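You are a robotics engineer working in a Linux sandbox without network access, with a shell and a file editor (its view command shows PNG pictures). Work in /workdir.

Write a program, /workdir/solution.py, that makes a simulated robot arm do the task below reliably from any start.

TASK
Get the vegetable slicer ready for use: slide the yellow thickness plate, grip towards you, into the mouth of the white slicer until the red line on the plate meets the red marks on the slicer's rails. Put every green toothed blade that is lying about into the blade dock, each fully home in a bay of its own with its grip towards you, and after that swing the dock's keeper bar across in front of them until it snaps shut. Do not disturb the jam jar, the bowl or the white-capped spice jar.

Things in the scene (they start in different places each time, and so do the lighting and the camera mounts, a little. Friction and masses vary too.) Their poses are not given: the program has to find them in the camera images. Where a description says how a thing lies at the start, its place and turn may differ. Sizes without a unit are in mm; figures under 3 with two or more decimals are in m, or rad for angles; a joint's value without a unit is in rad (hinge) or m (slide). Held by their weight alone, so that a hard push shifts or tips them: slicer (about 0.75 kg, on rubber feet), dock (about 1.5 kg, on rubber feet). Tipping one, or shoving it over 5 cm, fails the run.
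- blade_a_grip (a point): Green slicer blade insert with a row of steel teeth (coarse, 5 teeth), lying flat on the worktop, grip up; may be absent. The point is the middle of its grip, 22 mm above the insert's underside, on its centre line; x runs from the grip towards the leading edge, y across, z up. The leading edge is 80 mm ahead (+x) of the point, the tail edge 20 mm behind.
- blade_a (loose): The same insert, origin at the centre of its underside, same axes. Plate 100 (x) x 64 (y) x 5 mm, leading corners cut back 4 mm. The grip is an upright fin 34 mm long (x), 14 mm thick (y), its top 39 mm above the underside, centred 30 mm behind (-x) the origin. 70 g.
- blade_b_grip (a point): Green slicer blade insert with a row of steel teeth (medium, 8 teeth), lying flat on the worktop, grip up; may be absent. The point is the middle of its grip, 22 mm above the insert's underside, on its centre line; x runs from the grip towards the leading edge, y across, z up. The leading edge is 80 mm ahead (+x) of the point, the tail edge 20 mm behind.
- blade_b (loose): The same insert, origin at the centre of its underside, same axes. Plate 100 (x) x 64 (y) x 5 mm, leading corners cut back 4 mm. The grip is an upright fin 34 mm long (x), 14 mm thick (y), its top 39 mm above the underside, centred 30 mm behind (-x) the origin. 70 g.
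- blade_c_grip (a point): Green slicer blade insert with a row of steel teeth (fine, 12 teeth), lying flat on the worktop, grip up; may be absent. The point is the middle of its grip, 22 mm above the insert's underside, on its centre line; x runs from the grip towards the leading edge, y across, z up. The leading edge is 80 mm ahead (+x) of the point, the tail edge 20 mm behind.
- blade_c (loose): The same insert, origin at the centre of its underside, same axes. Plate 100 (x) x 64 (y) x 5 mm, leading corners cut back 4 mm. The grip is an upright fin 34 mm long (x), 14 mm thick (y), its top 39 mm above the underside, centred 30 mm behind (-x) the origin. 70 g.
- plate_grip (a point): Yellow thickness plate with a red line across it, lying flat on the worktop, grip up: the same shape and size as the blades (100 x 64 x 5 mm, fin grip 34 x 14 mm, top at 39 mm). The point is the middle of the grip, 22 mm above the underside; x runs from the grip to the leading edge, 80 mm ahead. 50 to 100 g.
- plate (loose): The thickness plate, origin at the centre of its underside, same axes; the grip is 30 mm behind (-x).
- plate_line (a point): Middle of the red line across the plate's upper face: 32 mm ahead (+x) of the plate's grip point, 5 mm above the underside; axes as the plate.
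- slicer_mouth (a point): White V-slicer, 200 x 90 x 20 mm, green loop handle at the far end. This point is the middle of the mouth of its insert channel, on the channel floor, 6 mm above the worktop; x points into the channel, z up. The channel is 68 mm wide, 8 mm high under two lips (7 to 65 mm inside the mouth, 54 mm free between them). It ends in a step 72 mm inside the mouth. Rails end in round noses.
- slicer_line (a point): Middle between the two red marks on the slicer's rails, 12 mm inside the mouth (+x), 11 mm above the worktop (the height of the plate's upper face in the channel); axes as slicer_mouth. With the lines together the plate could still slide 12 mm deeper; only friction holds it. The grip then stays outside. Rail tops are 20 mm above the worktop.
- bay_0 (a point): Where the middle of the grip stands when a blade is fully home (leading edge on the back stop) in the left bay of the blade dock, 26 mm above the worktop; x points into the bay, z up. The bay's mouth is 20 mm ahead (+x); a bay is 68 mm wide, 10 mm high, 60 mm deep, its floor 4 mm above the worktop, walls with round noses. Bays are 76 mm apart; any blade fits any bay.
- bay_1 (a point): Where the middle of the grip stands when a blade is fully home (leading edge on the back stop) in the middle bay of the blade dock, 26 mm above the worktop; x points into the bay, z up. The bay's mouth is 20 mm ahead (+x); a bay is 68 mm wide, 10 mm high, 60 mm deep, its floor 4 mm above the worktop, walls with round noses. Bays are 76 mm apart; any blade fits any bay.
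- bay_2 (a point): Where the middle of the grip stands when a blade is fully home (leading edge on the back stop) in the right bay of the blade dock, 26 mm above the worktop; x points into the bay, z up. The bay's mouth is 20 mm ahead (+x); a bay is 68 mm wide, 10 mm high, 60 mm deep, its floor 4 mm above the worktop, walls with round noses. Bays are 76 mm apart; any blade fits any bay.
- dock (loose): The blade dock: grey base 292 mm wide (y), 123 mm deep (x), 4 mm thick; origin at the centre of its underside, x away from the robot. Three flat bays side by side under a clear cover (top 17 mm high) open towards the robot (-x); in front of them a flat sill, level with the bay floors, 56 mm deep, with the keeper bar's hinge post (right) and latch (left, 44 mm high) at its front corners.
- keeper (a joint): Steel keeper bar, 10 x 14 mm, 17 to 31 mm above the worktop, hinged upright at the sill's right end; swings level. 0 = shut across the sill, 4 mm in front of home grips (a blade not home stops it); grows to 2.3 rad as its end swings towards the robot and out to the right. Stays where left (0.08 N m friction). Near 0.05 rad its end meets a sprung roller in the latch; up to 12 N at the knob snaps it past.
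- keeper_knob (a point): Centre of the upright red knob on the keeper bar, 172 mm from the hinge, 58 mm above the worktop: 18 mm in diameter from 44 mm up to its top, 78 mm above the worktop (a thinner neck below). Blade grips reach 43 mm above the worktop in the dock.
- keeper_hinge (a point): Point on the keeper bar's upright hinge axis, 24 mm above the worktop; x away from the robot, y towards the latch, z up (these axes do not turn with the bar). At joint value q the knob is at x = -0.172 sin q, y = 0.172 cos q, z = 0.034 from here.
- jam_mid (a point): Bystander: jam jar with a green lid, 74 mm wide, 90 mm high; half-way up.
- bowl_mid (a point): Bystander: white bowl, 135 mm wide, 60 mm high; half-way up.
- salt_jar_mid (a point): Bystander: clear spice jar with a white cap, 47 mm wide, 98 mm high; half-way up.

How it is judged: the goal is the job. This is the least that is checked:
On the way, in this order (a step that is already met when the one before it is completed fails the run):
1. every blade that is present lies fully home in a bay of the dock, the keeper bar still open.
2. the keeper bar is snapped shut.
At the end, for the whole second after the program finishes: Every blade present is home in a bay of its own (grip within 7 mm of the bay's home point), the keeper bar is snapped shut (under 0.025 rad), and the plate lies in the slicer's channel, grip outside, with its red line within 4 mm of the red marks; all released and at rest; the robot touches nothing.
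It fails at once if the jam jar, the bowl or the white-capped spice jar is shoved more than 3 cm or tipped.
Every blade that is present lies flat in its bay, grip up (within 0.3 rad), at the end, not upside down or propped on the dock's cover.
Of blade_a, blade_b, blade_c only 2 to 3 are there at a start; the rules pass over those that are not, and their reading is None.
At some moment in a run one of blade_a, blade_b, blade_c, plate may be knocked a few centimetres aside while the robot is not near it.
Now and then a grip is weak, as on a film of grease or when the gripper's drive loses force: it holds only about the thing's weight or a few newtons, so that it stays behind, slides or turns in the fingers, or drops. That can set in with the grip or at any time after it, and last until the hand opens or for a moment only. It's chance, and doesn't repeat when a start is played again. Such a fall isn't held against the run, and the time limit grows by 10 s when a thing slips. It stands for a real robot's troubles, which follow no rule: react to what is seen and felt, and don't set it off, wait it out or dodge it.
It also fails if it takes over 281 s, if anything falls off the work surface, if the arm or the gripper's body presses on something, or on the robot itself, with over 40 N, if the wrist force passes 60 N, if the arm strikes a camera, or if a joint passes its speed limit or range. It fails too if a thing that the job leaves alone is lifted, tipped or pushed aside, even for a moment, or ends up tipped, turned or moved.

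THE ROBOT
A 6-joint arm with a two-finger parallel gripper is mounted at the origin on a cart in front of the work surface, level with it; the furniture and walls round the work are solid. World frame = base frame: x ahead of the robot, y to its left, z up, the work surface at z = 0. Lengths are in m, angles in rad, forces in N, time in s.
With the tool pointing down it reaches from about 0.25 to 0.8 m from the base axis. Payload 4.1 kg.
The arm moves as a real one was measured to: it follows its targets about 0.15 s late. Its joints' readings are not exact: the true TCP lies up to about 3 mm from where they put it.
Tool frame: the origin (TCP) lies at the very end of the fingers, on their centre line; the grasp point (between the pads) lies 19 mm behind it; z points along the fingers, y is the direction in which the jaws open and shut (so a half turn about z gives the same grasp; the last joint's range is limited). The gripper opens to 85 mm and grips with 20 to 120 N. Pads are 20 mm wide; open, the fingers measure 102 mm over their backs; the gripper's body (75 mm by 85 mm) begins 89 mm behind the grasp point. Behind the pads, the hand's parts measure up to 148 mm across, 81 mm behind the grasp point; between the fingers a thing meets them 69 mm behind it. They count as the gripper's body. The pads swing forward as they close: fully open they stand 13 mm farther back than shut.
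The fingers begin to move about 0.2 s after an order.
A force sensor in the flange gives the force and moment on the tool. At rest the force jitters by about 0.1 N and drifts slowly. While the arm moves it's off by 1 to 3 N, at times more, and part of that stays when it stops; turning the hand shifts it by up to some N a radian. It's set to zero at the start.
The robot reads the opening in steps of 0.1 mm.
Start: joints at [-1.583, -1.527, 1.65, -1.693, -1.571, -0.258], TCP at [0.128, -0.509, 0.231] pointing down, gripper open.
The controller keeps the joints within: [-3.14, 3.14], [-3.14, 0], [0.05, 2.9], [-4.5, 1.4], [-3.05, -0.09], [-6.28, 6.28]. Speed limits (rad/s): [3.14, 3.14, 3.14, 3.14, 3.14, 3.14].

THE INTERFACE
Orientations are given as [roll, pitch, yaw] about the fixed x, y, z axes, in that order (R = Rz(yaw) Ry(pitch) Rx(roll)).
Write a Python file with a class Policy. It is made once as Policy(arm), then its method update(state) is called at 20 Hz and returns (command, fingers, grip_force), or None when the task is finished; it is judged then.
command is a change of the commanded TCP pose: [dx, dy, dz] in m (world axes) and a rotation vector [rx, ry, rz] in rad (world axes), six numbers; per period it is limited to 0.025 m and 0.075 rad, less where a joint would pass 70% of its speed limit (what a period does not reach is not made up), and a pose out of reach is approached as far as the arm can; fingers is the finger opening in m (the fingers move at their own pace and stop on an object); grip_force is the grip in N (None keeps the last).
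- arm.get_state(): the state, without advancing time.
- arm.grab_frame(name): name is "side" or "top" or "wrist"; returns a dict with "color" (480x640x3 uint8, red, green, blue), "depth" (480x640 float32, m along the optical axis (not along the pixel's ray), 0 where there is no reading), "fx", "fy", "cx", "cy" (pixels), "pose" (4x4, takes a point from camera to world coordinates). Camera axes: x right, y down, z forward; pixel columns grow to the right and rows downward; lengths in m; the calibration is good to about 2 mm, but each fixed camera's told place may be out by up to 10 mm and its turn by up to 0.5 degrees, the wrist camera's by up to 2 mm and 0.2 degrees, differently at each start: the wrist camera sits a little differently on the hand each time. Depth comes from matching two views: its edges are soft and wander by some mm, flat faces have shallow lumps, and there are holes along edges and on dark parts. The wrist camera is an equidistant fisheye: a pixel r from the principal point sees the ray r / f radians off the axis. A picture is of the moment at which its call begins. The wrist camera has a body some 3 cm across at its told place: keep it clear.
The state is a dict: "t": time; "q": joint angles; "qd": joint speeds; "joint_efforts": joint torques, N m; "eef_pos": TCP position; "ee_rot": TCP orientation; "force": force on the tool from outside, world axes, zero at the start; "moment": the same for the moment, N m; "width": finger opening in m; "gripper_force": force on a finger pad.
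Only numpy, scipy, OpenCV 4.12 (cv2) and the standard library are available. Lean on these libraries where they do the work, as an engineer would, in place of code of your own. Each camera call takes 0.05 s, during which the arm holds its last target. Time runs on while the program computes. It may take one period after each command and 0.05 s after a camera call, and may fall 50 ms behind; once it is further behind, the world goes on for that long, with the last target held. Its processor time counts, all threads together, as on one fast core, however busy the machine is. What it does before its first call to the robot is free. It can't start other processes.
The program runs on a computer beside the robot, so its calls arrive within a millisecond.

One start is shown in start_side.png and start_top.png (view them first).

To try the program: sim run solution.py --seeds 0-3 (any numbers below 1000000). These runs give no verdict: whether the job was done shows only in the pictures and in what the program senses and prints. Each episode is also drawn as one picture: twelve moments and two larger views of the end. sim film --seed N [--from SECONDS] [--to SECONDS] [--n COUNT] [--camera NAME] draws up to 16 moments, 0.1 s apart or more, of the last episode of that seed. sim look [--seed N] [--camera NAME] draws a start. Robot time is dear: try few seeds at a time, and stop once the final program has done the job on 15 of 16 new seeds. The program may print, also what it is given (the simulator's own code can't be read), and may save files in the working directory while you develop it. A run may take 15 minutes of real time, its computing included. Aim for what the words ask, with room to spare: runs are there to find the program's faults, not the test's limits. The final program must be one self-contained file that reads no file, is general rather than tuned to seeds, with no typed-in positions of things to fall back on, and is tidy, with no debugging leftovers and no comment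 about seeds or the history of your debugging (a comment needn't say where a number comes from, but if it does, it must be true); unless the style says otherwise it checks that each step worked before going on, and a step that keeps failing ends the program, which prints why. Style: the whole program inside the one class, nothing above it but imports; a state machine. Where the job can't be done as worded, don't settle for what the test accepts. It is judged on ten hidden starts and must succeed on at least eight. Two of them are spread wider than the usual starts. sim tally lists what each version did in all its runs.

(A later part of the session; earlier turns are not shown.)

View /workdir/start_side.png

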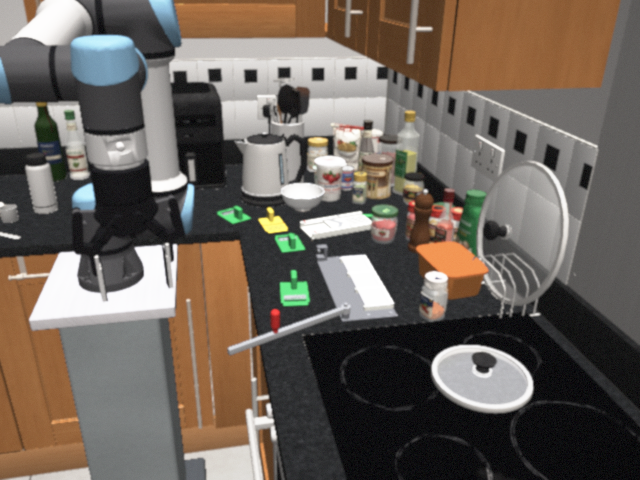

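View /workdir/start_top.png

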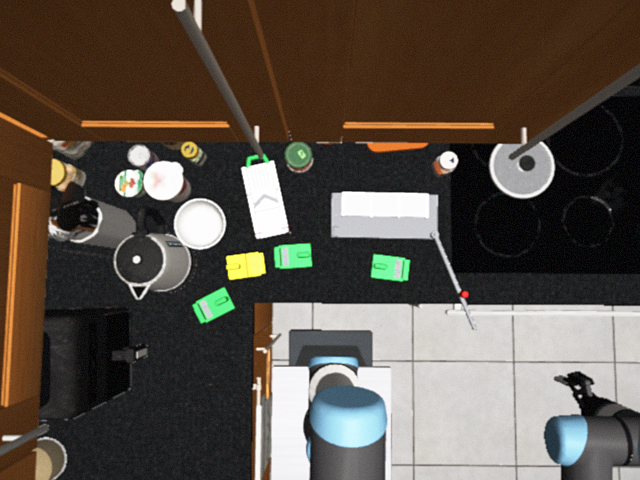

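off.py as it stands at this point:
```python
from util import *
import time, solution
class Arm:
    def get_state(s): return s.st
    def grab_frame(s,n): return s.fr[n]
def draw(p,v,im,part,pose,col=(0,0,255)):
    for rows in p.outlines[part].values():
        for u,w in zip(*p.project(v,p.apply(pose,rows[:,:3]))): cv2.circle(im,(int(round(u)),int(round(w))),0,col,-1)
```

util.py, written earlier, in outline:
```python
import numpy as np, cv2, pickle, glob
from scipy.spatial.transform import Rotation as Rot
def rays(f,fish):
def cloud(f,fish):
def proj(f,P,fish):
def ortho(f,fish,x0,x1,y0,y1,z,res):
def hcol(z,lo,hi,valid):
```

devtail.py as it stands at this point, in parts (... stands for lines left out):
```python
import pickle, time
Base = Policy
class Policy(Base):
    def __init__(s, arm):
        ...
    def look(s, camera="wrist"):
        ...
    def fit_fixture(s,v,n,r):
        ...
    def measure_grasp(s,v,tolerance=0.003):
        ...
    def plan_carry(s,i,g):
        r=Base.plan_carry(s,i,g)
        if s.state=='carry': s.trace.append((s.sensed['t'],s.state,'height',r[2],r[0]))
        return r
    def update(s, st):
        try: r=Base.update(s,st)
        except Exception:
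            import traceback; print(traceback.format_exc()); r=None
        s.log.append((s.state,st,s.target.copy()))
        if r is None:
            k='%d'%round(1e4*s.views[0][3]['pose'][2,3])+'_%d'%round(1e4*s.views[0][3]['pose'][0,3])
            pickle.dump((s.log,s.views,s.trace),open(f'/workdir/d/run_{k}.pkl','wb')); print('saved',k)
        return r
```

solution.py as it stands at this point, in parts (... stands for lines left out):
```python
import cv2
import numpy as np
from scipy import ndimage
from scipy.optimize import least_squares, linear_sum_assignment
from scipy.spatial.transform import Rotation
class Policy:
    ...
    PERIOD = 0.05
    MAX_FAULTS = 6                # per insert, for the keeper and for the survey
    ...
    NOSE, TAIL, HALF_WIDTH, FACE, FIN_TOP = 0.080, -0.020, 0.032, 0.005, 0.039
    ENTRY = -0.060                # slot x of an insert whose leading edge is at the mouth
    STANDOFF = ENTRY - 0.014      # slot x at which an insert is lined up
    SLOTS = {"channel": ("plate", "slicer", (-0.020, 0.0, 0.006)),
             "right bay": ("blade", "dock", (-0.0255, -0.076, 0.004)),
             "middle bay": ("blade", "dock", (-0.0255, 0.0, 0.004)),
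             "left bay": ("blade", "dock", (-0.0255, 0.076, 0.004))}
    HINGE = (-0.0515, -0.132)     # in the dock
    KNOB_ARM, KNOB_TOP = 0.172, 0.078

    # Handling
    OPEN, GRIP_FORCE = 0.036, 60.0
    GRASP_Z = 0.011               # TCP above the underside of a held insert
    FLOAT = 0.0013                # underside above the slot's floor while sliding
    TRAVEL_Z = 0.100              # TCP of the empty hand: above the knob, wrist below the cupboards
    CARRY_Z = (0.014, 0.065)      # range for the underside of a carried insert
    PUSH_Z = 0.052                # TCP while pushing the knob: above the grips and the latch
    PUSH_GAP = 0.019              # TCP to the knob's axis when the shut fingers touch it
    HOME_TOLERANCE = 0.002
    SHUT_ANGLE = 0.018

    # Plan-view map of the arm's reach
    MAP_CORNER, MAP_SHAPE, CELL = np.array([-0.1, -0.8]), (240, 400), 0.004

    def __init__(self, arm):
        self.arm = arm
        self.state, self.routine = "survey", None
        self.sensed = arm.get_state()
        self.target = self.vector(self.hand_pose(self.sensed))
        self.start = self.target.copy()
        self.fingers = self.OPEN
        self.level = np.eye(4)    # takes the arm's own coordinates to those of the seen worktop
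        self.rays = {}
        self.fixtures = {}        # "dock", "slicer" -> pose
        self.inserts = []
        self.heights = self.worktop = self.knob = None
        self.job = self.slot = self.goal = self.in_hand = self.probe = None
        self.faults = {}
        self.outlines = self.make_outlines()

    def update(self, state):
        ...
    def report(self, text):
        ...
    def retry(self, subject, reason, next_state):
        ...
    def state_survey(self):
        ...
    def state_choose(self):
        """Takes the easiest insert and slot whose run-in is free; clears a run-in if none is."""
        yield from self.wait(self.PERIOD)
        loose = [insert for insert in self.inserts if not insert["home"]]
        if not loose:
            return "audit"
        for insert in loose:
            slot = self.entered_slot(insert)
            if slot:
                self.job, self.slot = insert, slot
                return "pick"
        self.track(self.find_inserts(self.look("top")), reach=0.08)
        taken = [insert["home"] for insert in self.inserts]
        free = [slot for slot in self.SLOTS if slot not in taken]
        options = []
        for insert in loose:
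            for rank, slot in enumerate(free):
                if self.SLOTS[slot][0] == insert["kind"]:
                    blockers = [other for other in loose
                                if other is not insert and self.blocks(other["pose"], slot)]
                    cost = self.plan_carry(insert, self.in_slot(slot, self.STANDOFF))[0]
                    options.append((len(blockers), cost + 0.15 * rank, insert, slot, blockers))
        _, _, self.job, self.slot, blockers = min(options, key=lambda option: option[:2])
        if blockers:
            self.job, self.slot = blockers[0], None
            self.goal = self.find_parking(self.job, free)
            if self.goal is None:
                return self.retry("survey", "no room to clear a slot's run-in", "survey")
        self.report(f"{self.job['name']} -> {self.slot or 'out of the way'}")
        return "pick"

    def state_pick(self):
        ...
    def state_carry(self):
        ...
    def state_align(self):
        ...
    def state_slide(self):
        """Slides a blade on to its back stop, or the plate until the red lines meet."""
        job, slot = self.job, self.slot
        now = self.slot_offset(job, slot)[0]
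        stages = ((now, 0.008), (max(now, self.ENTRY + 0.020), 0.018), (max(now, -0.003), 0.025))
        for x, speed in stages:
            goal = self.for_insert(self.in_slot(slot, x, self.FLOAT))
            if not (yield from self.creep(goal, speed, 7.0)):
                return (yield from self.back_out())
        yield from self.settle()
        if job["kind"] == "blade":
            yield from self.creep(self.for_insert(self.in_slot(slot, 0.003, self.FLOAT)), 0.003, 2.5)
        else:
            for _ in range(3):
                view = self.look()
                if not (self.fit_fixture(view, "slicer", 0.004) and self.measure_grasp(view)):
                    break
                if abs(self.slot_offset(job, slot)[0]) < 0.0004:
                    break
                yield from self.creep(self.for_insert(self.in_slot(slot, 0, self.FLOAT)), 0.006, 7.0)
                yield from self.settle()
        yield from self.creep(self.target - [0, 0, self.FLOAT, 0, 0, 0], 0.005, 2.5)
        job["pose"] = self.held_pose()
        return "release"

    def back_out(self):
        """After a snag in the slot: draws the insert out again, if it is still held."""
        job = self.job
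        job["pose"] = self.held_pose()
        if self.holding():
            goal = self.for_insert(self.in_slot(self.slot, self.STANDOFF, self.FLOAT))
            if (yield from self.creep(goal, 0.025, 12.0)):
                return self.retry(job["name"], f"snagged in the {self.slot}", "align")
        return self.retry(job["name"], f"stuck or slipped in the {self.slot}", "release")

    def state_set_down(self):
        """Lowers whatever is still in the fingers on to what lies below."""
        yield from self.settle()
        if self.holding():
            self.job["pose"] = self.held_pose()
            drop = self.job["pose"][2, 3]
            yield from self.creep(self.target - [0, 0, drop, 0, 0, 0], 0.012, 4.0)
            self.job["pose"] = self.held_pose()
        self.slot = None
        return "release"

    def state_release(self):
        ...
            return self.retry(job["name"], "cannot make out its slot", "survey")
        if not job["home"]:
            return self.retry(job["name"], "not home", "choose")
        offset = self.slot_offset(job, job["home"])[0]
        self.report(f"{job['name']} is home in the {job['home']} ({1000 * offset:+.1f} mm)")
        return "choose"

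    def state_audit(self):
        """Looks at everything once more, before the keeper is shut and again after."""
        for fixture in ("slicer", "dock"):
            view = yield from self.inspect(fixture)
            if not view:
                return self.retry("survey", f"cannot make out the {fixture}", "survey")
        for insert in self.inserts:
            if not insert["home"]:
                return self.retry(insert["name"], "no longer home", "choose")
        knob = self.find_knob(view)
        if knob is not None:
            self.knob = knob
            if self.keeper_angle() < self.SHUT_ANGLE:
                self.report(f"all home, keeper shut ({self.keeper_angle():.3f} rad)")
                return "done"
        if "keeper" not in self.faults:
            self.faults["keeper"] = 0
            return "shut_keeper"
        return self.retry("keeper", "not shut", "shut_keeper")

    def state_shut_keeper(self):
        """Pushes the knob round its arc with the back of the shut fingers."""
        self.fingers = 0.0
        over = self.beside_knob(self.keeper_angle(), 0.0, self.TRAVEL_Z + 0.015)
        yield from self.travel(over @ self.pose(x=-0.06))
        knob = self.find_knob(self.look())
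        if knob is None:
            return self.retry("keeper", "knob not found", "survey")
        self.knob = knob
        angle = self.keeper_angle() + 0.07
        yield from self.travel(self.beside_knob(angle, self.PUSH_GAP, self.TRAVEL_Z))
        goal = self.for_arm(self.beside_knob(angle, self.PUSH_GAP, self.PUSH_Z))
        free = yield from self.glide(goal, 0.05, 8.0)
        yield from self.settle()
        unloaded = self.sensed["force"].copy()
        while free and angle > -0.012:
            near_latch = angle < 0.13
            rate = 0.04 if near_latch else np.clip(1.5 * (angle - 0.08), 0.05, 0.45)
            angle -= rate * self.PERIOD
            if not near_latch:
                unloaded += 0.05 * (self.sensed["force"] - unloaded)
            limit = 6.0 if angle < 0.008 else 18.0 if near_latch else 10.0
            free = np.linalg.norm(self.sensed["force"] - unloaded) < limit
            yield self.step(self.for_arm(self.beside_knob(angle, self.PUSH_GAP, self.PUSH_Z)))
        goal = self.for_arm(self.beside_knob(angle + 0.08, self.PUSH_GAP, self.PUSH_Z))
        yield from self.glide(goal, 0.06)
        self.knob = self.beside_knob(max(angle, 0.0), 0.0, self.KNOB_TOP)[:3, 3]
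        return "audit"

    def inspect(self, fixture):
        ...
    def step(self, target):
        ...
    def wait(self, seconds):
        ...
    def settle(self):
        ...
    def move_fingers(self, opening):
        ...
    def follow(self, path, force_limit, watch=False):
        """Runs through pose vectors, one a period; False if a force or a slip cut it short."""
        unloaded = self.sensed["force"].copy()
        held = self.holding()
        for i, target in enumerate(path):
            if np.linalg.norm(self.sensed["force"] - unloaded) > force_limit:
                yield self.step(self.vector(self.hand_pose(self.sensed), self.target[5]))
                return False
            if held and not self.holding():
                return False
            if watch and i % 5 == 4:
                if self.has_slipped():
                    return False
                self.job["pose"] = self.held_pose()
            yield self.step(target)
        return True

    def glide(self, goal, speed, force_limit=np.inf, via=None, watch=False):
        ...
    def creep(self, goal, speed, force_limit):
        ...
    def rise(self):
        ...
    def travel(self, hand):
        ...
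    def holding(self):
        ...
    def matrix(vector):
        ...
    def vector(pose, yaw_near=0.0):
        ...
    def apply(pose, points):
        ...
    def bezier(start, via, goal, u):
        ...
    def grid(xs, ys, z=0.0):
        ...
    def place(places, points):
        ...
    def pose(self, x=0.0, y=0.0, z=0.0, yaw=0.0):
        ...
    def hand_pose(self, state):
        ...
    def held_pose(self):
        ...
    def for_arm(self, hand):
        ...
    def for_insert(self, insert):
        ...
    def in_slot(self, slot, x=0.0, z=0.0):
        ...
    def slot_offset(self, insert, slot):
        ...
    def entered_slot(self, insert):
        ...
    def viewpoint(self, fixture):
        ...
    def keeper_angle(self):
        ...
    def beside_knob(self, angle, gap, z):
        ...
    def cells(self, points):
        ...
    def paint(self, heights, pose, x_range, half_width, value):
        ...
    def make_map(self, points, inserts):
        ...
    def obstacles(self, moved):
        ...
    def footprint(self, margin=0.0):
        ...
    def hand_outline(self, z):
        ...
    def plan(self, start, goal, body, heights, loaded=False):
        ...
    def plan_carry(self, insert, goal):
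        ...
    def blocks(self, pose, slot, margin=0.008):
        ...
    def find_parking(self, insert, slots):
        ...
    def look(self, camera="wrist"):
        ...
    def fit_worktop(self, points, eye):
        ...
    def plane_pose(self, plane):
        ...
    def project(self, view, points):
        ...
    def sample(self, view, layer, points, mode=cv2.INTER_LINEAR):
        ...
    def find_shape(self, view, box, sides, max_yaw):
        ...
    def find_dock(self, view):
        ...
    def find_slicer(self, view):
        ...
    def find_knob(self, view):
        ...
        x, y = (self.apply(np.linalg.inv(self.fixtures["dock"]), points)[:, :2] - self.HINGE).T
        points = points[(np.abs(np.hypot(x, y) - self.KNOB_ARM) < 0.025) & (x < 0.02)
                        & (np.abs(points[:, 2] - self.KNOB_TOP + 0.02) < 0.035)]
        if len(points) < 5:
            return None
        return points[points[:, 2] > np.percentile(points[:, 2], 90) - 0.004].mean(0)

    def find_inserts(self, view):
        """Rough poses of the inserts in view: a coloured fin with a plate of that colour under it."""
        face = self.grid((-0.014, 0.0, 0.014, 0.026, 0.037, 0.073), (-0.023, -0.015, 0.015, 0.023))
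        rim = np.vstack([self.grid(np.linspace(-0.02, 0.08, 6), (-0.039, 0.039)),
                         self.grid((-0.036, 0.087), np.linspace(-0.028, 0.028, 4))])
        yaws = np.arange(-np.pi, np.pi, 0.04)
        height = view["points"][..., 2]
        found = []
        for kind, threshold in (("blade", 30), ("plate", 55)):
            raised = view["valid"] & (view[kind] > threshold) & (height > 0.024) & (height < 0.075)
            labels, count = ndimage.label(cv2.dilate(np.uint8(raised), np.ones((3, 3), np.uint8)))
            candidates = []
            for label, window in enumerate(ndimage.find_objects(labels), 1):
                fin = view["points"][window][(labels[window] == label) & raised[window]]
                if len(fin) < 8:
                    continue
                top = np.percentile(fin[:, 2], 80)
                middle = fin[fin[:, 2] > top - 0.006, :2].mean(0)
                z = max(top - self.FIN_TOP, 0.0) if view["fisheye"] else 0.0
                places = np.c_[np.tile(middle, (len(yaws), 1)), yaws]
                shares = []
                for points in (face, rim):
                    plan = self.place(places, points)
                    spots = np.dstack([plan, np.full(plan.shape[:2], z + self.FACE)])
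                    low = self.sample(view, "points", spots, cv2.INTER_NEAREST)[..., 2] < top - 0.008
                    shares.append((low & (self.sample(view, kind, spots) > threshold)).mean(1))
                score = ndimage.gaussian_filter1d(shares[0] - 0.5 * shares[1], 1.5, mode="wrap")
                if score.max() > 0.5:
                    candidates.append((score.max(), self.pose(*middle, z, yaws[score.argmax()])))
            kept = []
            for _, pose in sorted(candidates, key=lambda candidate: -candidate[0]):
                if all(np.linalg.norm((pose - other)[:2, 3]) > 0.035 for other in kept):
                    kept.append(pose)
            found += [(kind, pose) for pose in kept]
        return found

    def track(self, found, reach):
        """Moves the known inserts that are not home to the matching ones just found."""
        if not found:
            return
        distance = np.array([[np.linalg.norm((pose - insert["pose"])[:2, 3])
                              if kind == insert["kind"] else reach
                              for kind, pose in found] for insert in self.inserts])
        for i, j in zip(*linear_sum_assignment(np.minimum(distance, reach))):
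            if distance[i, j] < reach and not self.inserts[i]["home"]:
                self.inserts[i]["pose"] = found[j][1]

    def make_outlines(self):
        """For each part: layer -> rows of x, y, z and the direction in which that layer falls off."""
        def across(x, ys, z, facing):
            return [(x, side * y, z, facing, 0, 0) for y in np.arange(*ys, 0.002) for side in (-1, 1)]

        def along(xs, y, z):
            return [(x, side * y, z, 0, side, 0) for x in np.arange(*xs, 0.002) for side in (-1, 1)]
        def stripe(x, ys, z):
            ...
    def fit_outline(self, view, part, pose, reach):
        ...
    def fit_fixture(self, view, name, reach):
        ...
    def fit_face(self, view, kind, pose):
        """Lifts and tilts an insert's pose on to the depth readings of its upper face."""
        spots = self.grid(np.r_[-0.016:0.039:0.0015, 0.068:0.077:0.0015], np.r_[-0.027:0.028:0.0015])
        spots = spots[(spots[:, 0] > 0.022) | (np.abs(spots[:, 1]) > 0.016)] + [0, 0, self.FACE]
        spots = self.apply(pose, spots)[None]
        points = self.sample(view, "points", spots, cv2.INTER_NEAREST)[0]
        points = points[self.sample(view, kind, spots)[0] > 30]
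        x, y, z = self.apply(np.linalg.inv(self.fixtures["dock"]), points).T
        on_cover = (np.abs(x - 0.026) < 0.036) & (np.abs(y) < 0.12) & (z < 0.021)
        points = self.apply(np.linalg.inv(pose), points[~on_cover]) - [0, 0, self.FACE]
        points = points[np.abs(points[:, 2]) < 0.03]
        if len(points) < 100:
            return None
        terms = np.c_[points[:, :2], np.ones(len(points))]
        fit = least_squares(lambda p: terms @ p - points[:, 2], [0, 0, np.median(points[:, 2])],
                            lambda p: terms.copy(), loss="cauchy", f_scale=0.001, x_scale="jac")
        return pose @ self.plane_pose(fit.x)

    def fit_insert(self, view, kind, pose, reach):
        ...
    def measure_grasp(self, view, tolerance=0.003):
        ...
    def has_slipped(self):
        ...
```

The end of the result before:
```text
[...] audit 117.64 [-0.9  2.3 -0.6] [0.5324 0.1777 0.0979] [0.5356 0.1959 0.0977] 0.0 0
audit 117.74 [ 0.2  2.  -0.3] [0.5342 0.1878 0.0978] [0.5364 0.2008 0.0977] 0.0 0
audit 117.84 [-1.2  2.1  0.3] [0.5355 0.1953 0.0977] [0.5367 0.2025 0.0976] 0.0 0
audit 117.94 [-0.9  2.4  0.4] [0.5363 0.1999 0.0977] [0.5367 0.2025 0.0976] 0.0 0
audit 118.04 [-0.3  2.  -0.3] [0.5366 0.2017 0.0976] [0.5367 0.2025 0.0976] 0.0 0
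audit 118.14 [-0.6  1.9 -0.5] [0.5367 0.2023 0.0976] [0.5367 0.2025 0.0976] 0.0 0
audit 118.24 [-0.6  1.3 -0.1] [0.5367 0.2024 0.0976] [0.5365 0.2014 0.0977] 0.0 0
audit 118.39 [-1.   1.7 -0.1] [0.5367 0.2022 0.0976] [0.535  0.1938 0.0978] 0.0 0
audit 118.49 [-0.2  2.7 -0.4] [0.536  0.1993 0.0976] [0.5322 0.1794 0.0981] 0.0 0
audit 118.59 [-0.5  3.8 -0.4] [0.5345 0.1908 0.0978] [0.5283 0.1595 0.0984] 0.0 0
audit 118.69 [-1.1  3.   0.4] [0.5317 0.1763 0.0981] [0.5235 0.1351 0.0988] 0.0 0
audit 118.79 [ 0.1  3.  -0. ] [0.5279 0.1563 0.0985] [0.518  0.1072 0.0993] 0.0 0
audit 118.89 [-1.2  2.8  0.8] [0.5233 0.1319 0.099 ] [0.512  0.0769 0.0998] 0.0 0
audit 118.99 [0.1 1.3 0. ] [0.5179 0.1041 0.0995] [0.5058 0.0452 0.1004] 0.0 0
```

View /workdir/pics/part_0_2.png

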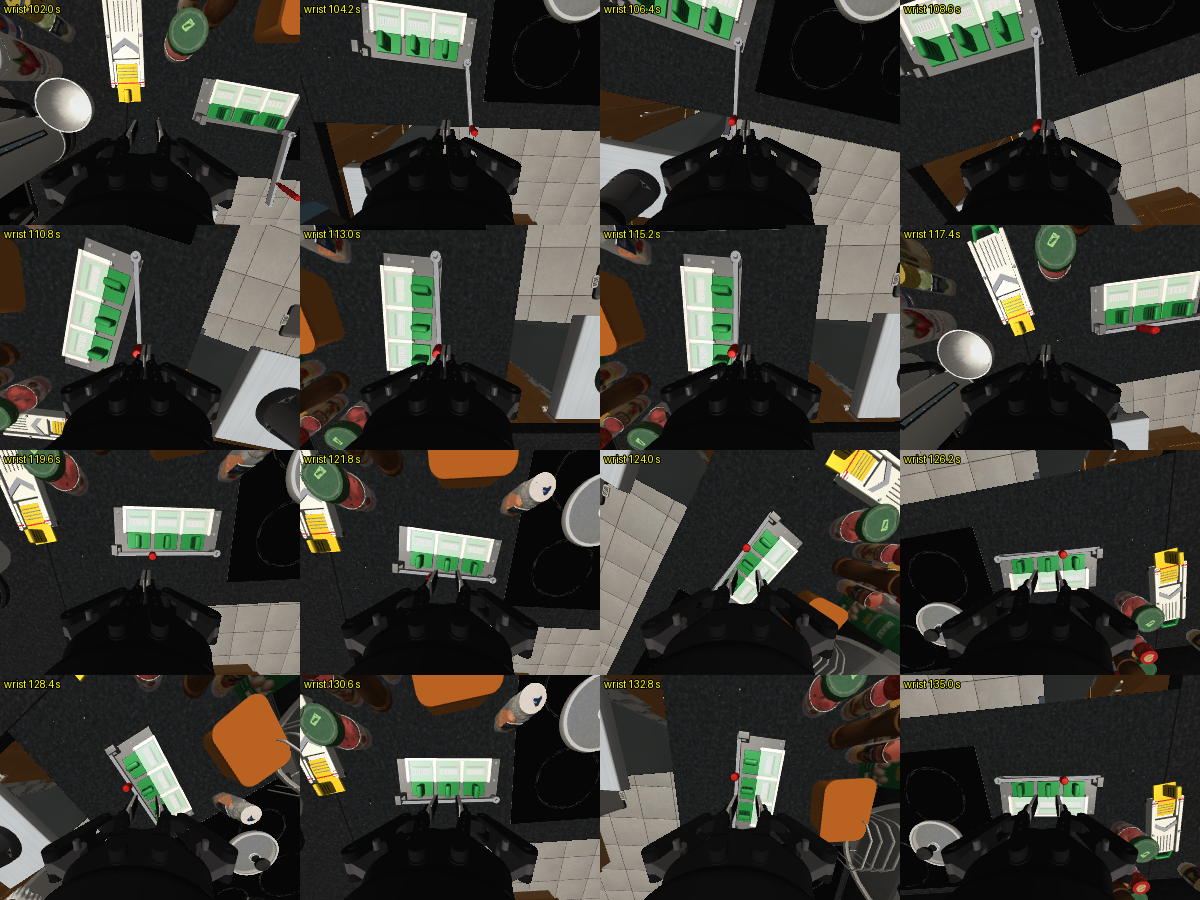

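```bash
cd /workdir; rm d/run_*; cat > t2.py <<'E'
from off import *
L,V=pickle.load(open('d/salv.pkl','rb'))
a=Arm();a.st=L[0][1];p=solution.Policy(a)
p.fixtures=dict(dock=p.pose(0.5667,-0.1359,0,-0.079),slicer=p.pose(0.5962,0.2094,0,0.119))
ims=[];rng=np.random.default_rng(0)
for i,fx,kind,slot in[(17,'dock','blade','left bay'),(27,'slicer','plate','channel'),(25,'slicer','plate','channel'),(26,'slicer','plate','channel')]:
    _,c,a.st,f=V[i];a.fr={c:f};v=p.look();print(p.fit_fixture(v,fx,0.012),p.vector(p.fixtures[fx]))
    print([(k,p.vector(T)) for k,T in p.find_inserts(v)])
    for j in range(8):
        T=p.fit_insert(v,kind,p.in_slot(slot)@p.pose(*rng.normal(0,0.001,3),rng.normal(0,0.01)),0.005)
        print(None if T is None else p.slot_offset({'pose':T},slot))
    im=v['color'][...,::-1].copy();draw(p,v,im,fx,p.fixtures[fx],(255,0,0))
    if T is not None: draw(p,v,im,kind,T)
    ims.append(cv2.resize(im[:320,100:460],None,fx=2.5,fy=2.5))
cv2.imwrite('pics/a.png',np.vstack([np.hstack(ims[:2]),np.hstack(ims[2:])]))
E
python3 t2.py
```

View /workdir/pics/a.png

```text
True [ 0.5663 -0.1361  0.      0.      0.     -0.08  ]
[('blade', array([0.4136, 0.188 , 0.    , 0.    , 0.    , 2.0184]))]
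[0.     0.0002 0.0004 0.0044 0.0081 0.0014]
[-0.     -0.0004  0.0004  0.0041 -0.0016  0.0011]
[ 0.     -0.0004  0.0004  0.0036  0.0008  0.0021]
[ 0.     -0.0004  0.0004  0.0032 -0.0021  0.0002]
[ 0.     -0.0005  0.0004  0.004  -0.001   0.0011]
[ 0.     -0.0004  0.0004  0.0047 -0.0006  0.0017]
[-0.      0.0001  0.0004  0.0052  0.0056  0.0005]
[-0.      0.0001  0.0004  0.0038  0.0086  0.001 ]
True [0.596  0.209  0.     0.     0.     0.1201]
[('plate', array([0.5757, 0.2059, 0.0055, 0.    , 0.    , 0.1384]))]
[ 0.0001 -0.0001 -0.0007  0.0009 -0.0524  0.001 ]
[ 0.0001 -0.0001 -0.0007  0.0011 -0.0524  0.0004]
[ 0.0001 -0.0001 -0.0007  0.0012 -0.0523  0.0008]
[ 0.0001 -0.0001 -0.0007  0.0012 -0.0524  0.0005]
[ 0.0001 -0.0001 -0.0007  0.001  -0.0525  0.0005]
[ 0.0001 -0.0001 -0.0007  0.0013 -0.0527  0.001 ]
[ 0.0002 -0.0001 -0.0007  0.001  -0.0524  0.0008]
[ 0.0001 -0.0001 -0.0007  0.0011 -0.0523  0.0009]
True [0.5959 0.2093 0.     0.     0.     0.1194]
[('plate', array([0.5764, 0.2073, 0.0074, 0.    , 0.    , 0.1384]))]
[-0.003   0.0004  0.001   0.0001 -0.0011  0.0022]
[-0.003   0.0004  0.001   0.0005 -0.0016  0.0021]
[-0.003   0.0004  0.001  -0.0003 -0.0015  0.002 ]
[-0.003   0.0004  0.001  -0.0001 -0.0014  0.0018]
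[-0.003   0.0004  0.001  -0.0006 -0.0012  0.0018]
[-0.003   0.0004  0.001  -0.0013 -0.0011  0.0077]
[-0.003   0.0004  0.001  -0.0001 -0.0015  0.0018]
[-0.003   0.0004  0.001  -0.0001 -0.0014  0.0022]
True [0.5959 0.2093 0.     0.     0.     0.12  ]
[('plate', array([0.5794, 0.2072, 0.0076, 0.    , 0.    , 0.1384]))]
[-0.0002  0.      0.0012 -0.0002  0.0018 -0.0006]
[-0.0002  0.      0.0012 -0.0003  0.002  -0.0008]
[-0.0002  0.0001  0.0012 -0.0001  0.002  -0.0006]
[-0.0002  0.      0.0012  0.0003  0.0019 -0.0007]
[-0.0002  0.      0.0012 -0.0005  0.0018 -0.0005]
[-0.0002  0.      0.0012 -0.0004  0.0016 -0.0005]
[-0.0002  0.      0.0012 -0.0001  0.0019 -0.0007]
[-0.0002  0.0001  0.0012 -0.      0.002  -0.0005]
```

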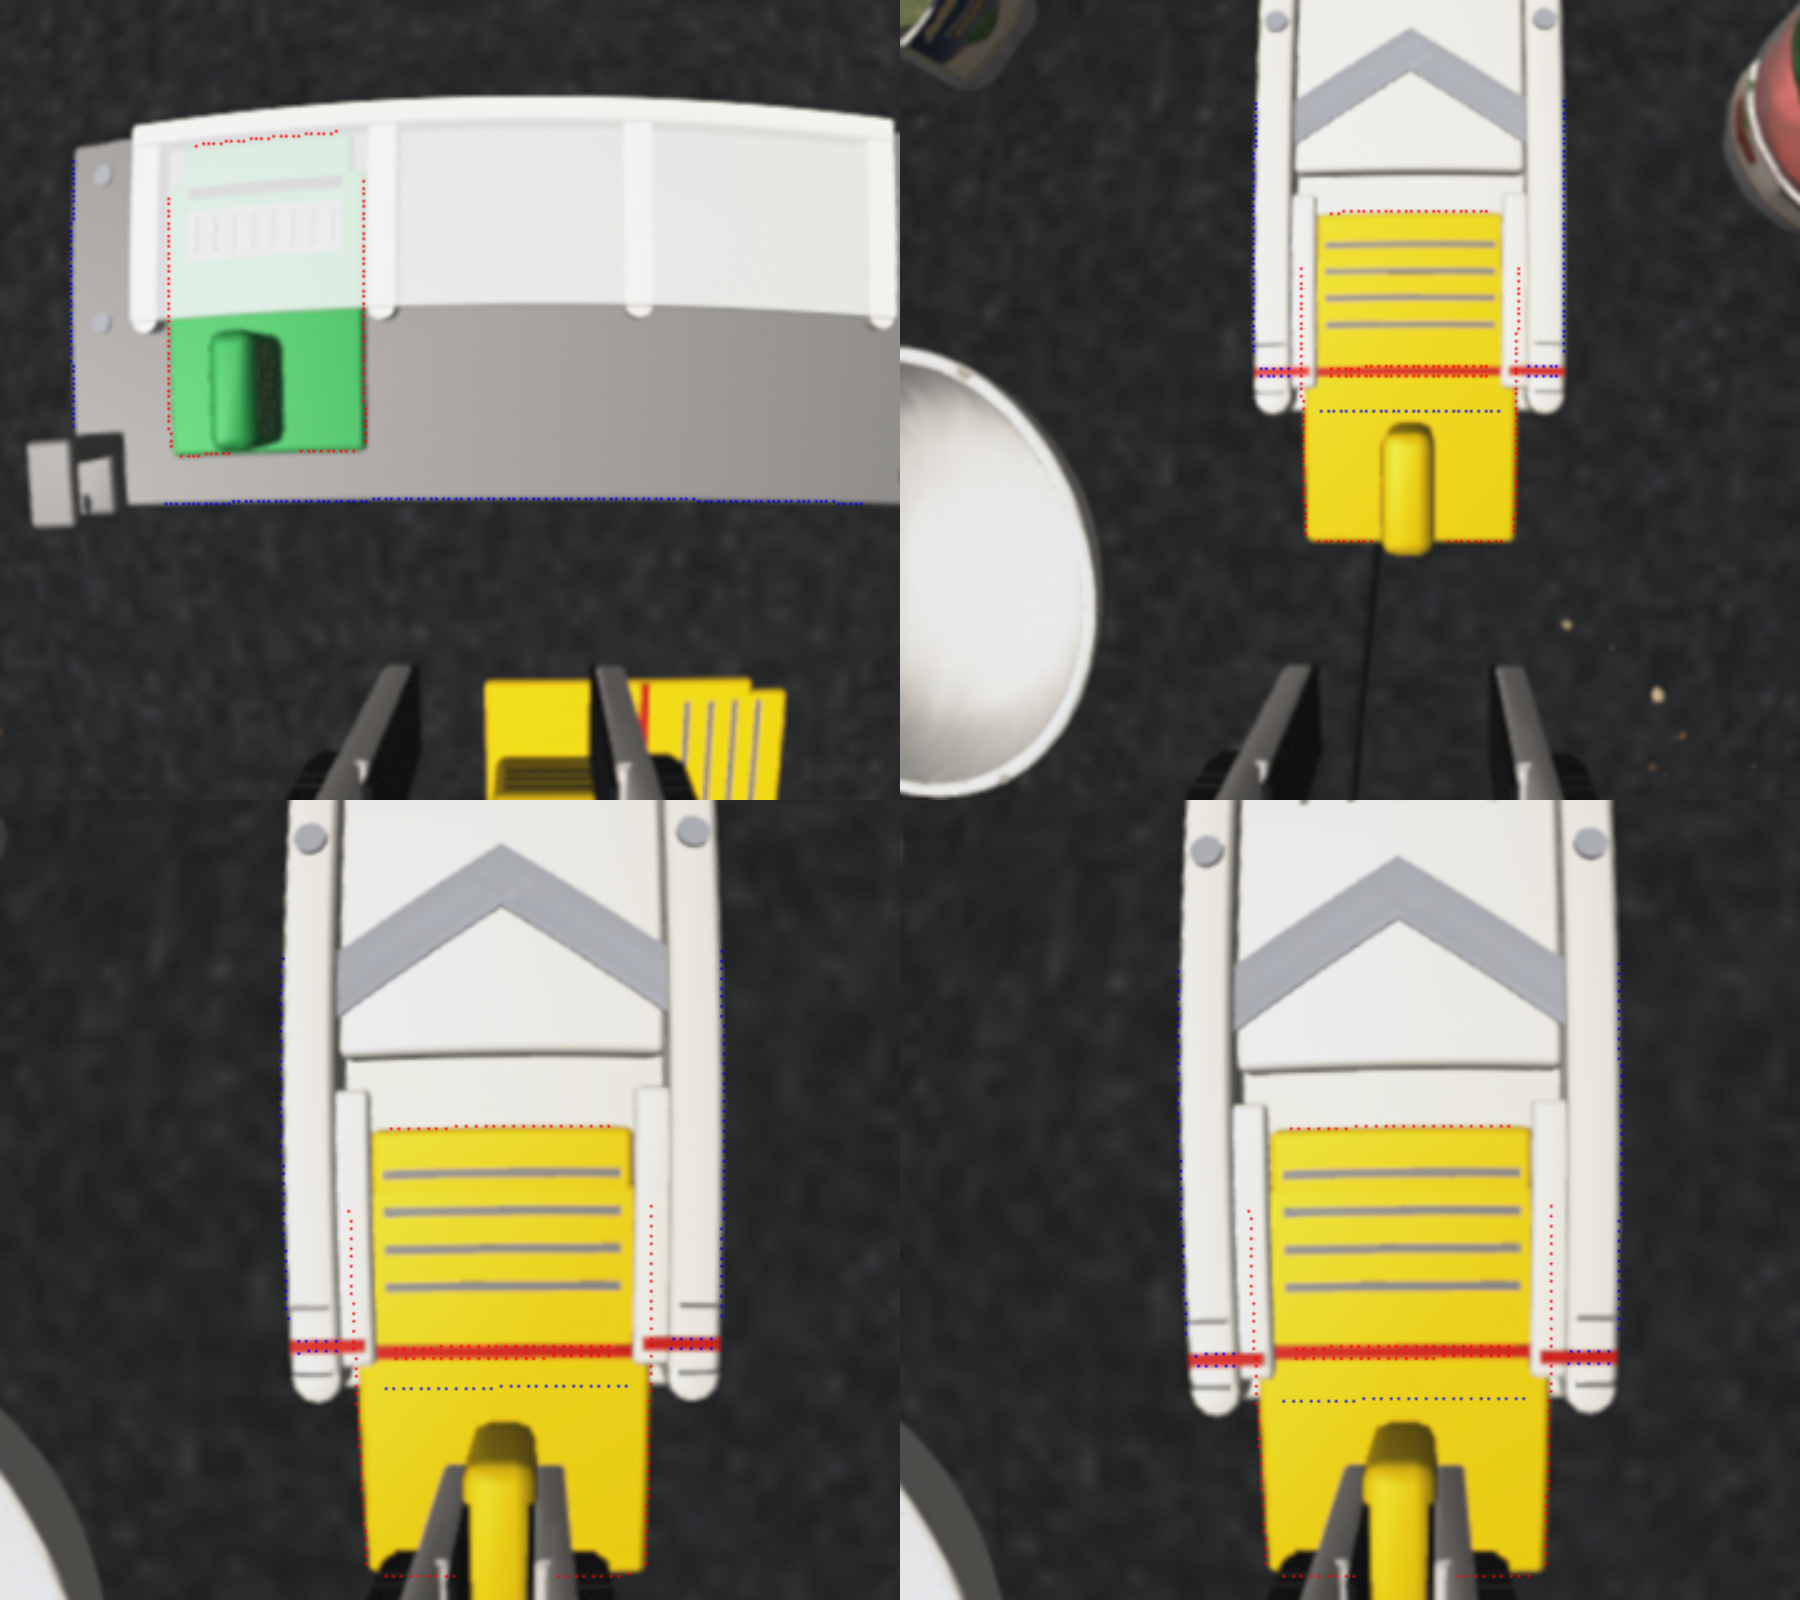

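```bash
cd /workdir; python3 -c "
from util import *
L,V=pickle.load(open('d/salv.pkl','rb'))
def show(a,b,k=2):
  for s,st,tg in [l for l in L if a<l[1]['t']<b][::k]: print(s,round(st['t'],2),st['force'].round(1),st['eef_pos'],tg,round(st['width'],4),round(st['gripper_force']))
show(90.9,100,5);show(110,113,5)"
```

```text
audit 90.94 [-0.2  1.6  0.2] [ 0.4729 -0.1221  0.1033] [ 0.4716 -0.128   0.1034 -0.0059 -0.0016 -0.0791] 0.036 0
audit 91.19 [0.1 2.6 0.2] [ 0.4716 -0.1278  0.1034] [ 0.4716 -0.128   0.1034 -0.0059 -0.0016 -0.0791] 0.036 0
pick 91.49 [-0.7  1.7 -0.1] [ 0.4719 -0.127   0.1034] [ 0.4756 -0.1142  0.1032 -0.0055 -0.0015 -0.0755] 0.036 0
pick 91.74 [-0.8  1.4 -0.9] [ 0.4787 -0.1042  0.1031] [ 0.4896 -0.0659  0.1026 -0.0042 -0.001  -0.0629] 0.036 0
pick 91.99 [-0.7  1.4  0.3] [ 0.4945 -0.0508  0.1024] [ 0.5097  0.0036  0.1017 -0.0032 -0.0003 -0.0447] 0.036 0
pick 92.24 [ 0.4  1.2 -1. ] [0.5154 0.0205 0.1016] [ 0.5319  0.0803  0.1007 -0.0032  0.0007 -0.0246] 0.036 0
pick 92.49 [-0.6  1.5 -1.7] [0.5373 0.0959 0.1006] [ 0.5521  0.1498  0.0998 -0.0043  0.0015 -0.0064] 0.036 0
pick 92.74 [ 1.4  1.6 -0.8] [0.5559 0.1613 0.0997] [ 0.5661  0.1981  0.0991 -0.0057  0.0022  0.0063] 0.036 0
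pick 92.99 [ 0.2  2.7 -0.1] [0.5674 0.2023 0.0991] [ 0.5701  0.2118  0.099  -0.0062  0.0024  0.0099] 0.036 0
pick 93.24 [-0.4  2.   0.1] [0.5699 0.2115 0.0989] [ 0.5701  0.2118  0.099  -0.0062  0.0024  0.0099] 0.036 0
pick 93.54 [-0.9  1.8  0.9] [0.5701 0.2118 0.0977] [ 0.5684  0.2115  0.0832 -0.0019 -0.0247  0.0091] 0.036 0
pick 93.79 [0.4 2.  0.9] [0.5679 0.2114 0.0761] [ 0.5661  0.211   0.0612  0.0042 -0.0625  0.008 ] 0.036 0
pick 94.04 [-0.4  2.2  0.5] [0.5661 0.211  0.062 ] [ 0.5661  0.211   0.0612  0.0042 -0.0625  0.008 ] 0.036 0
pick 94.29 [-0.2  2.1  0.7] [0.5661 0.211  0.0613] [ 0.5661  0.211   0.0608  0.0041 -0.0625  0.008 ] 0.036 0
pick 94.59 [-0.2  2.3  0.9] [0.5663 0.211  0.0588] [ 0.5668  0.2111  0.0498  0.0034 -0.0622  0.0079] 0.036 0
pick 94.84 [-1.   2.   0.3] [0.5672 0.2112 0.0458] [ 0.568   0.2113  0.0321  0.0021 -0.0618  0.0077] 0.036 0
pick 95.09 [-0.8  2.   0.5] [0.5682 0.2113 0.0286] [ 0.5689  0.2114  0.0188  0.0012 -0.0614  0.0075] 0.036 0
pick 95.34 [-0.7  2.   0.1] [0.5688 0.2114 0.0184] [ 0.569   0.2114  0.0173  0.0011 -0.0614  0.0075] 0.036 0
pick 95.59 [-0.3  2.3  0.4] [0.569  0.2114 0.0173] [ 0.569   0.2114  0.0173  0.0011 -0.0614  0.0075] 0.036 0
pick 95.84 [-0.2  2.1  0.2] [0.569  0.2114 0.0173] [ 0.569   0.2114  0.0173  0.0011 -0.0614  0.0075] 0.0225 0
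pick 96.09 [-0.9  4.1  2.7] [0.5691 0.2117 0.0176] [ 0.569   0.2114  0.0173  0.0011 -0.0614  0.0075] 0.0107 60
slide 96.39 [-1.1  3.7  2.1] [0.5691 0.2115 0.0177] [ 0.5693  0.2104  0.018  -0.0005 -0.0463  0.0317] 0.0107 60
slide 96.64 [-0.7  3.1  0. ] [0.5693 0.2103 0.0182] [ 0.5696  0.2093  0.0187 -0.0021 -0.0311  0.0559] 0.0107 60
slide 96.89 [-0.5  1.9 -1. ] [0.5696 0.2091 0.0187] [ 0.5699  0.2083  0.0194 -0.0037 -0.016   0.0802] 0.0107 60
slide 97.14 [-0.7  2.7 -1. ] [0.5699 0.208  0.0194] [ 0.5702  0.2072  0.0201 -0.0053 -0.0009  0.1044] 0.0107 60
slide 97.39 [-1.   2.  -1.2] [0.5708 0.2074 0.0199] [ 0.573   0.2076  0.0201 -0.0053 -0.0009  0.1044] 0.0107 60
slide 97.64 [-0.8  2.2 -0.7] [0.5728 0.2075 0.02  ] [ 0.573   0.2076  0.0201 -0.0053 -0.0009  0.1044] 0.0107 60
slide 97.94 [-1.   1.9 -0.9] [0.5733 0.2077 0.02  ] [ 0.5744  0.208   0.0202 -0.0046 -0.002   0.1115] 0.0136 7
slide 98.19 [-0.8  2.2 -0.5] [0.5746 0.208  0.0201] [ 0.5758  0.2083  0.0202 -0.0039 -0.0031  0.1186] 0.0136 7
slide 98.44 [-1.7  1.7  2.3] [0.5757 0.2083 0.0204] [ 0.5758  0.2083  0.02   -0.0039 -0.0031  0.1186] 0.0103 65
release 98.74 [-3.3  1.5  7.6] [0.576  0.2084 0.0202] [ 0.5759  0.2083  0.0202 -0.004  -0.0038  0.1186] 0.0103 66
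release 98.99 [-1.1  2.   0.4] [0.5759 0.2083 0.0203] [ 0.5759  0.2083  0.0202 -0.004  -0.0038  0.1186] 0.0162 0
release 99.24 [-1.   2.1  0.5] [0.5759 0.2083 0.0202] [ 0.5759  0.2083  0.0202 -0.004  -0.0038  0.1186] 0.036 0
release 99.49 [-0.5  1.8 -1.4] [0.5757 0.2083 0.022 ] [ 0.5759  0.2083  0.0442 -0.0028 -0.0027  0.1186] 0.036 0
release 99.74 [-0.8  2.4 -0.6] [0.576  0.2083 0.0568] [ 0.5759  0.2083  0.093  -0.0003 -0.0003  0.1186] 0.036 0
release 99.99 [-0.3  2.1 -0.2] [0.5761 0.2083 0.0953] [ 0.5656  0.2069  0.1004 -0.0004 -0.      0.1187] 0.036 0
shut_keeper 110.04 [-0.7 -0.6 -0.5] [ 0.3925 -0.132   0.0519] [ 0.4044 -0.1225  0.0517 -0.0055 -0.0026 -1.0615] -0.0 0
shut_keeper 110.29 [ 0.2 -0.3  0.6] [ 0.408  -0.1202  0.0518] [ 0.4208 -0.1121  0.0516 -0.0052 -0.0032 -1.174 ] -0.0 0
shut_keeper 110.54 [-0.7 -0.9  0.7] [ 0.4247 -0.1103  0.0517] [ 0.4383 -0.1036  0.0515 -0.0048 -0.0038 -1.2865] -0.0 0
shut_keeper 110.79 [-0.7 -0.5 -0.3] [ 0.4419 -0.1024  0.0516] [ 0.4532 -0.0982  0.0514 -0.0044 -0.0042 -1.378 ] -0.0 0
shut_keeper 111.04 [-1.7 -0.4 -0. ] [ 0.4555 -0.0976  0.0515] [ 0.4635 -0.0953  0.0514 -0.0042 -0.0045 -1.4399] -0.0 0
shut_keeper 111.29 [-1.1 -0.2  0.4] [ 0.4651 -0.095   0.0514] [ 0.4706 -0.0937  0.0514 -0.004  -0.0047 -1.4819] -0.0 0
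shut_keeper 111.54 [-1.4 -1.2  0.1] [ 0.4717 -0.0936  0.0514] [ 0.4754 -0.0928  0.0513 -0.0038 -0.0048 -1.5103] -0.0 0
shut_keeper 111.79 [-0.9 -0.3  0.4] [ 0.4762 -0.0928  0.0514] [ 0.4783 -0.0924  0.0513 -0.0038 -0.0048 -1.5268] -0.0 0
shut_keeper 112.04 [-1.2 -0.8  0.5] [ 0.4786 -0.0924  0.0513] [ 0.48   -0.0921  0.0513 -0.0037 -0.0049 -1.5368] -0.0 0
shut_keeper 112.29 [-1.1 -0.6  0.1] [ 0.4803 -0.0921  0.0513] [ 0.4817 -0.0919  0.0513 -0.0037 -0.0049 -1.5468] -0.0 0
shut_keeper 112.54 [-0.8 -0.6  0.8] [ 0.482  -0.0919  0.0513] [ 0.4834 -0.0917  0.0513 -0.0036 -0.005  -1.5568] -0.0 0
shut_keeper 112.79 [-0.8 -1.   0.7] [ 0.4837 -0.0916  0.0513] [ 0.4851 -0.0914  0.0513 -0.0036 -0.005  -1.5668] -0.0 0
```

```bash
cd /workdir; python3 - <<'E'
s=open('solution.py').read()
# audit
a=s.index('    def state_audit');b=s.index('    def state_shut_keeper')
s=s[:a]+'''    def state_audit(self):
        """Checks the blades, then the keeper, and last the plate, which nothing holds in place."""
        for fixture in ("dock", "slicer"):
            view = yield from self.inspect(fixture)
            if not view:
                return self.retry("survey", f"cannot make out the {fixture}", "survey")
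            for insert in self.inserts:
                if not insert["home"]:
                    return self.retry(insert["name"], "no longer home", "choose")
            if fixture == "dock":
                knob = self.find_knob(view)
                self.knob = self.knob if knob is None else knob
                self.report(f"blades home, keeper at {self.keeper_angle():.3f} rad")
                if not self.keeper_pushed:
                    return "shut_keeper"
                if knob is None or self.keeper_angle() > self.SHUT_ANGLE:
                    return self.retry("keeper", "not shut", "shut_keeper")
        self.report("plate on its marks, blades home, keeper shut")
        return "done"

'''+s[b:]
s=s.replace('''        self.faults = {}
''','''        self.keeper_pushed = False
        self.faults = {}
''')
s=s.replace('''        unloaded = self.sensed["force"].copy()
        while free and angle > -0.012:''','''        unloaded = self.sensed["force"].copy()
        self.keeper_pushed = True
        while free and angle > -0.04:''')
s=s.replace("limit = 6.0 if angle < 0.008 else 18.0 if near_latch else 10.0","limit = 17.0 if near_latch else 10.0")
# slot hypothesis
a=s.index('    def find_inserts');b=s.index('    def track')
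s=s[:a]+'''    def find_inserts(self, view):
        """Rough poses of the inserts in view: a coloured fin with a plate of that colour under it."""
        height = view["points"][..., 2]
        found = []
        for kind, threshold in self.COLOUR.items():
            raised = view["valid"] & (view[kind] > threshold) & (height > 0.024) & (height < 0.09)
            labels, _ = ndimage.label(cv2.dilate(np.uint8(raised), np.ones((3, 3), np.uint8)))
            candidates = []
            for label, window in enumerate(ndimage.find_objects(labels), 1):
                fin = view["points"][window][(labels[window] == label) & raised[window]]
                if len(fin) >= 8:
                    top = np.percentile(fin[:, 2], 80)
                    middle = fin[fin[:, 2] > top - 0.006, :2].mean(0)
                    candidates.append(self.find_heading(view, kind, middle, top))
            kept = []
            for score, pose in sorted(candidates, key=lambda candidate: -candidate[0]):
                if score > 0.5 and all(np.linalg.norm((pose - other)[:2, 3]) > 0.035 for other in kept):
                    kept.append(pose)
            found += [(kind, pose) for pose in kept]
        return found

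    def find_heading(self, view, kind, middle, top):
        """Score and pose of the insert that best explains the colour round a fin's top."""
        z = max(top - self.FIN_TOP, 0.0) if view["fisheye"] else 0.0

        def coloured(points, yaws):
            plan = self.place(np.c_[np.tile(middle, (len(yaws), 1)), yaws], points)
            spots = np.dstack([plan, np.full(plan.shape[:2], z + self.FACE)])
            low = self.sample(view, "points", spots, cv2.INTER_NEAREST)[..., 2] < top - 0.008
            return (low & (self.sample(view, kind, spots) > self.COLOUR[kind])).mean(1)

        rear = self.grid((-0.012, 0.0, 0.012), (-0.025, -0.018, 0.018, 0.025))
        front = self.grid((0.026, 0.037, 0.073), (-0.023, -0.015, 0.015, 0.023))
        behind = self.grid((-0.036,), np.linspace(-0.028, 0.028, 4))
        ahead = self.grid((0.087,), np.linspace(-0.028, 0.028, 4))
        flanks = self.grid(np.linspace(self.TAIL, self.NOSE, 6), (-0.039, 0.039))
        for slot in self.SLOTS:    # in a slot, only the rear shows its colour
            yaw = self.vector(self.in_slot(slot))[5]
            pose = self.pose(*middle, z, yaw)
            if (self.entered_slot({"kind": kind, "pose": pose}) == slot
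                    and coloured(rear, [yaw])[0] > 0.4 and coloured(behind, [yaw])[0] < 0.3):
                return 1.0, pose
        yaws = np.arange(-np.pi, np.pi, 0.04)
        score = (coloured(np.vstack([rear, front]), yaws)
                 - 0.5 * coloured(np.vstack([behind, ahead, flanks]), yaws))
        score = ndimage.gaussian_filter1d(score, 1.5, mode="wrap")
        return score.max(), self.pose(*middle, z, yaws[score.argmax()])

'''+s[b:]
s=s.replace('''    KNOB_ARM, KNOB_TOP = 0.172, 0.078
''','''    KNOB_ARM, KNOB_TOP = 0.172, 0.078
    COLOUR = {"blade": 30, "plate": 55}    # least value of an insert's colour measure
''')
s=s.replace("points[self.sample(view, kind, spots)[0] > 30]","points[self.sample(view, kind, spots)[0] > self.COLOUR[kind]]")
# set down on a free place, weak grip felt
s=s.replace('''            self.job["pose"] = self.held_pose()
            drop = self.job["pose"][2, 3]
            yield from self.creep(self.target - [0, 0, drop, 0, 0, 0], 0.012, 4.0)
            self.job["pose"] = self.held_pose()
''','''            job["pose"] = self.held_pose()
            height = job["pose"][2, 3]
            below = self.obstacles(job)[self.cells(self.apply(job["pose"], self.footprint(-0.004)))]
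            place = self.find_parking(job, []) if below.any() else None
            if place is not None:
                yield from self.glide(self.for_insert(place @ self.pose(z=height)), 0.06, 6.0)
                yield from self.settle()
        if self.holding():
            yield from self.creep(self.target - [0, 0, height, 0, 0, 0], 0.012, 4.0)
            job["pose"] = self.held_pose()
''').replace('''        """Lowers whatever is still in the fingers on to what lies below."""
''','''        """Lowers the insert, if it is still in the fingers, on to the nearest free place."""
        job = self.job
''')
s=s.replace('''        if self.holding():
            goal = self.for_insert(self.in_slot(self.slot, self.STANDOFF''','''        if self.holding() and not (self.keeper_pushed and job["kind"] == "blade"):
            goal = self.for_insert(self.in_slot(self.slot, self.STANDOFF''')
s=s.replace('''        self.track(self.find_inserts(self.look("top")), reach=0.08)
''','''        if self.keeper_pushed and any(insert["kind"] == "blade" for insert in loose):
            return self.retry("survey", "a blade is missing from behind the keeper", "survey")
        self.track(self.find_inserts(self.look("top")), reach=0.08)
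''')
s=s.replace('''if abs(self.slot_offset(job, slot)[0]) < 0.0004:''','''if abs(self.slot_offset(job, slot)[0] - self.PLATE_DEPTH) < 0.0003:''').replace('''                yield from self.creep(self.for_insert(self.in_slot(slot, 0, self.FLOAT)), 0.006, 7.0)''','''                goal = self.for_insert(self.in_slot(slot, self.PLATE_DEPTH, self.FLOAT))
                yield from self.creep(goal, 0.006, 7.0)''')
s=s.replace('''    HOME_TOLERANCE = 0.002
''','''    PLATE_DEPTH = 0.001           # past the marks: keeps the plate's weight on the channel's floor
    HOME_TOLERANCE = 0.002
''')
open('solution.py','w').write(s)
s=open('devtail.py').read()
s=s.replace("pickle.dump((s.log,s.views,s.trace),open(f'/workdir/d/run_{k}.pkl','wb')); print('saved',k)","""pickle.dump((s.log,s.trace),open(f'/workdir/d/run_{k}.pkl','wb')); print('saved',k)
            for i in range(0,len(s.views),20): pickle.dump(s.views[i:i+20],open(f'/workdir/d/v_{k}_{i:03d}.pkl','wb'))""")
s=s.replace("    def update(s, st):","""    def inspect(s,f):
        v=yield from Base.inspect(s,f)
        s.trace.append((s.sensed['t'],s.state,'inspect',[(i['name'],i['home'],s.slot_offset(i,s.entered_slot(i))) for i in s.inserts if s.entered_slot(i) and (i['kind']=='plate')==(f=='slicer')]))
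        return v
    def update(s, st):""")
open('devtail.py','w').write(s)
E
cat >> off.py <<'E'
def load(k):
    L,T=pickle.load(open(f'd/run_{k}.pkl','rb'));V=sum([pickle.load(open(x,'rb')) for x in sorted(glob.glob(f'd/v_{k}_*'))],[]);return L,T,V
def show(L,a,b,k=2):
  for s,st,tg in [l for l in L if a<l[1]['t']<b][::k]: print(s,round(st['t'],2),st['force'].round(1),st['eef_pos'],tg,round(st['width'],4),round(st['gripper_force']))
def trace(T,a=0,b=999,only=None):
  for t in T:
    if a<t[0]<b and (only is None or t[2] in only): print(round(t[0],1),*t[1:])
E
python3 t1.py | head -28 | cut -c5-45 | sort | cut -d']' -f1| uniq -c;python3 t2.py | grep '^\[(' ; df -h . | tail -1; cat solution.py devtail.py > dev.py; sim run dev.py --seeds 9
```

```text
[('blade', array([ 0.5462, -0.0594,  0.0046,  0.    ,  0.    , -0.08  ])), ('blade', array([0.4136, 0.188 , 0.    , 0.    , 0.    , 2.0184])), ('plate', array([ 0.4157, -0.1346,  0.0002,  0.    ,  0.    , -1.6216]))]
[('blade', array([ 0.5495, -0.0555,  0.0036,  0.    ,  0.    , -0.08  ])), ('plate', array([0.5757, 0.2059, 0.0055, 0.    , 0.    , 0.1201]))]
[('blade', array([ 0.5408, -0.0513,  0.    ,  0.    ,  0.    , -0.08  ])), ('plate', array([0.5764, 0.2073, 0.0074, 0.    , 0.    , 0.1194]))]
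[('blade', array([ 0.5411, -0.051 ,  0.    ,  0.    ,  0.    , -0.08  ])), ('plate', array([0.5794, 0.2072, 0.0076, 0.    , 0.    , 0.12  ]))]
/dev/vda        252G  2.7G   79G   4% /
seed 9: ran (97.18 s, 1.18 s of it while the program computed)
  peaks (forces smoothed over 0.04 s; joint_speed as a share of its limit): {'wrist_N': 14.46, 'joint_speed': 0.55}
  printed:
       5.3 s  survey: found blade 0, blade 1, plate 2
       5.4 s  choose: blade 1 -> right bay
      22.7 s  release: blade 1 is home in the right bay (-1.3 mm)
      22.8 s  choose: blade 0 -> middle bay
      42.1 s  release: blade 0 is home in the middle bay (-0.4 mm)
      42.2 s  choose: plate 2 -> channel
      52.9 s  align: plate 2: slipped in the fingers
      55.5 s  choose: plate 2 -> channel
      60.1 s  carry: plate 2: slipped or snagged on the way
      63.2 s  choose: plate 2 -> channel
      76.8 s  release: plate 2 is home in the channel (+1.1 mm)
      78.5 s  audit: blades home, keeper at 1.680 rad
      94.0 s  audit: blades home, keeper at -0.001 rad
      95.7 s  audit: plate on its marks, blades home, keeper shut
    saved 13975_3816
seed 9 drawn, picture: /workdir/pics/film_31_9.png
1 run
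Traceback (most recent call last):
  File "/workdir/t1.py", line 5, in <module>
    t=time.process_time();v=p.look('top');d=p.find_dock(v);s=p.find_slicer(v);f=p.find_inserts(v);p.fixtures=dict(dock=d);k=p.find_knob(v);t=time.process_time()-t
                                                                                ~~~~~~~~~~~~~~^^^
  File "/workdir/solution.py", line 760, in find_inserts
    candidates.append(self.find_heading(view, kind, middle, top))
                      ~~~~~~~~~~~~~~~~~^^^^^^^^^^^^^^^^^^^^^^^^^
  File "/workdir/solution.py", line 784, in find_heading
    yaw = self.vector(self.in_slot(slot))[5]
                      ~~~~~~~~~~~~^^^^^^
  File "/workdir/solution.py", line 524, in in_slot
    return self.fixtures[fixture] @ self.pose(*home) @ self.pose(x=x, z=z)
           ~~~~~~~~~~~~~^^^^^^^^^
KeyError: 'slicer'
```

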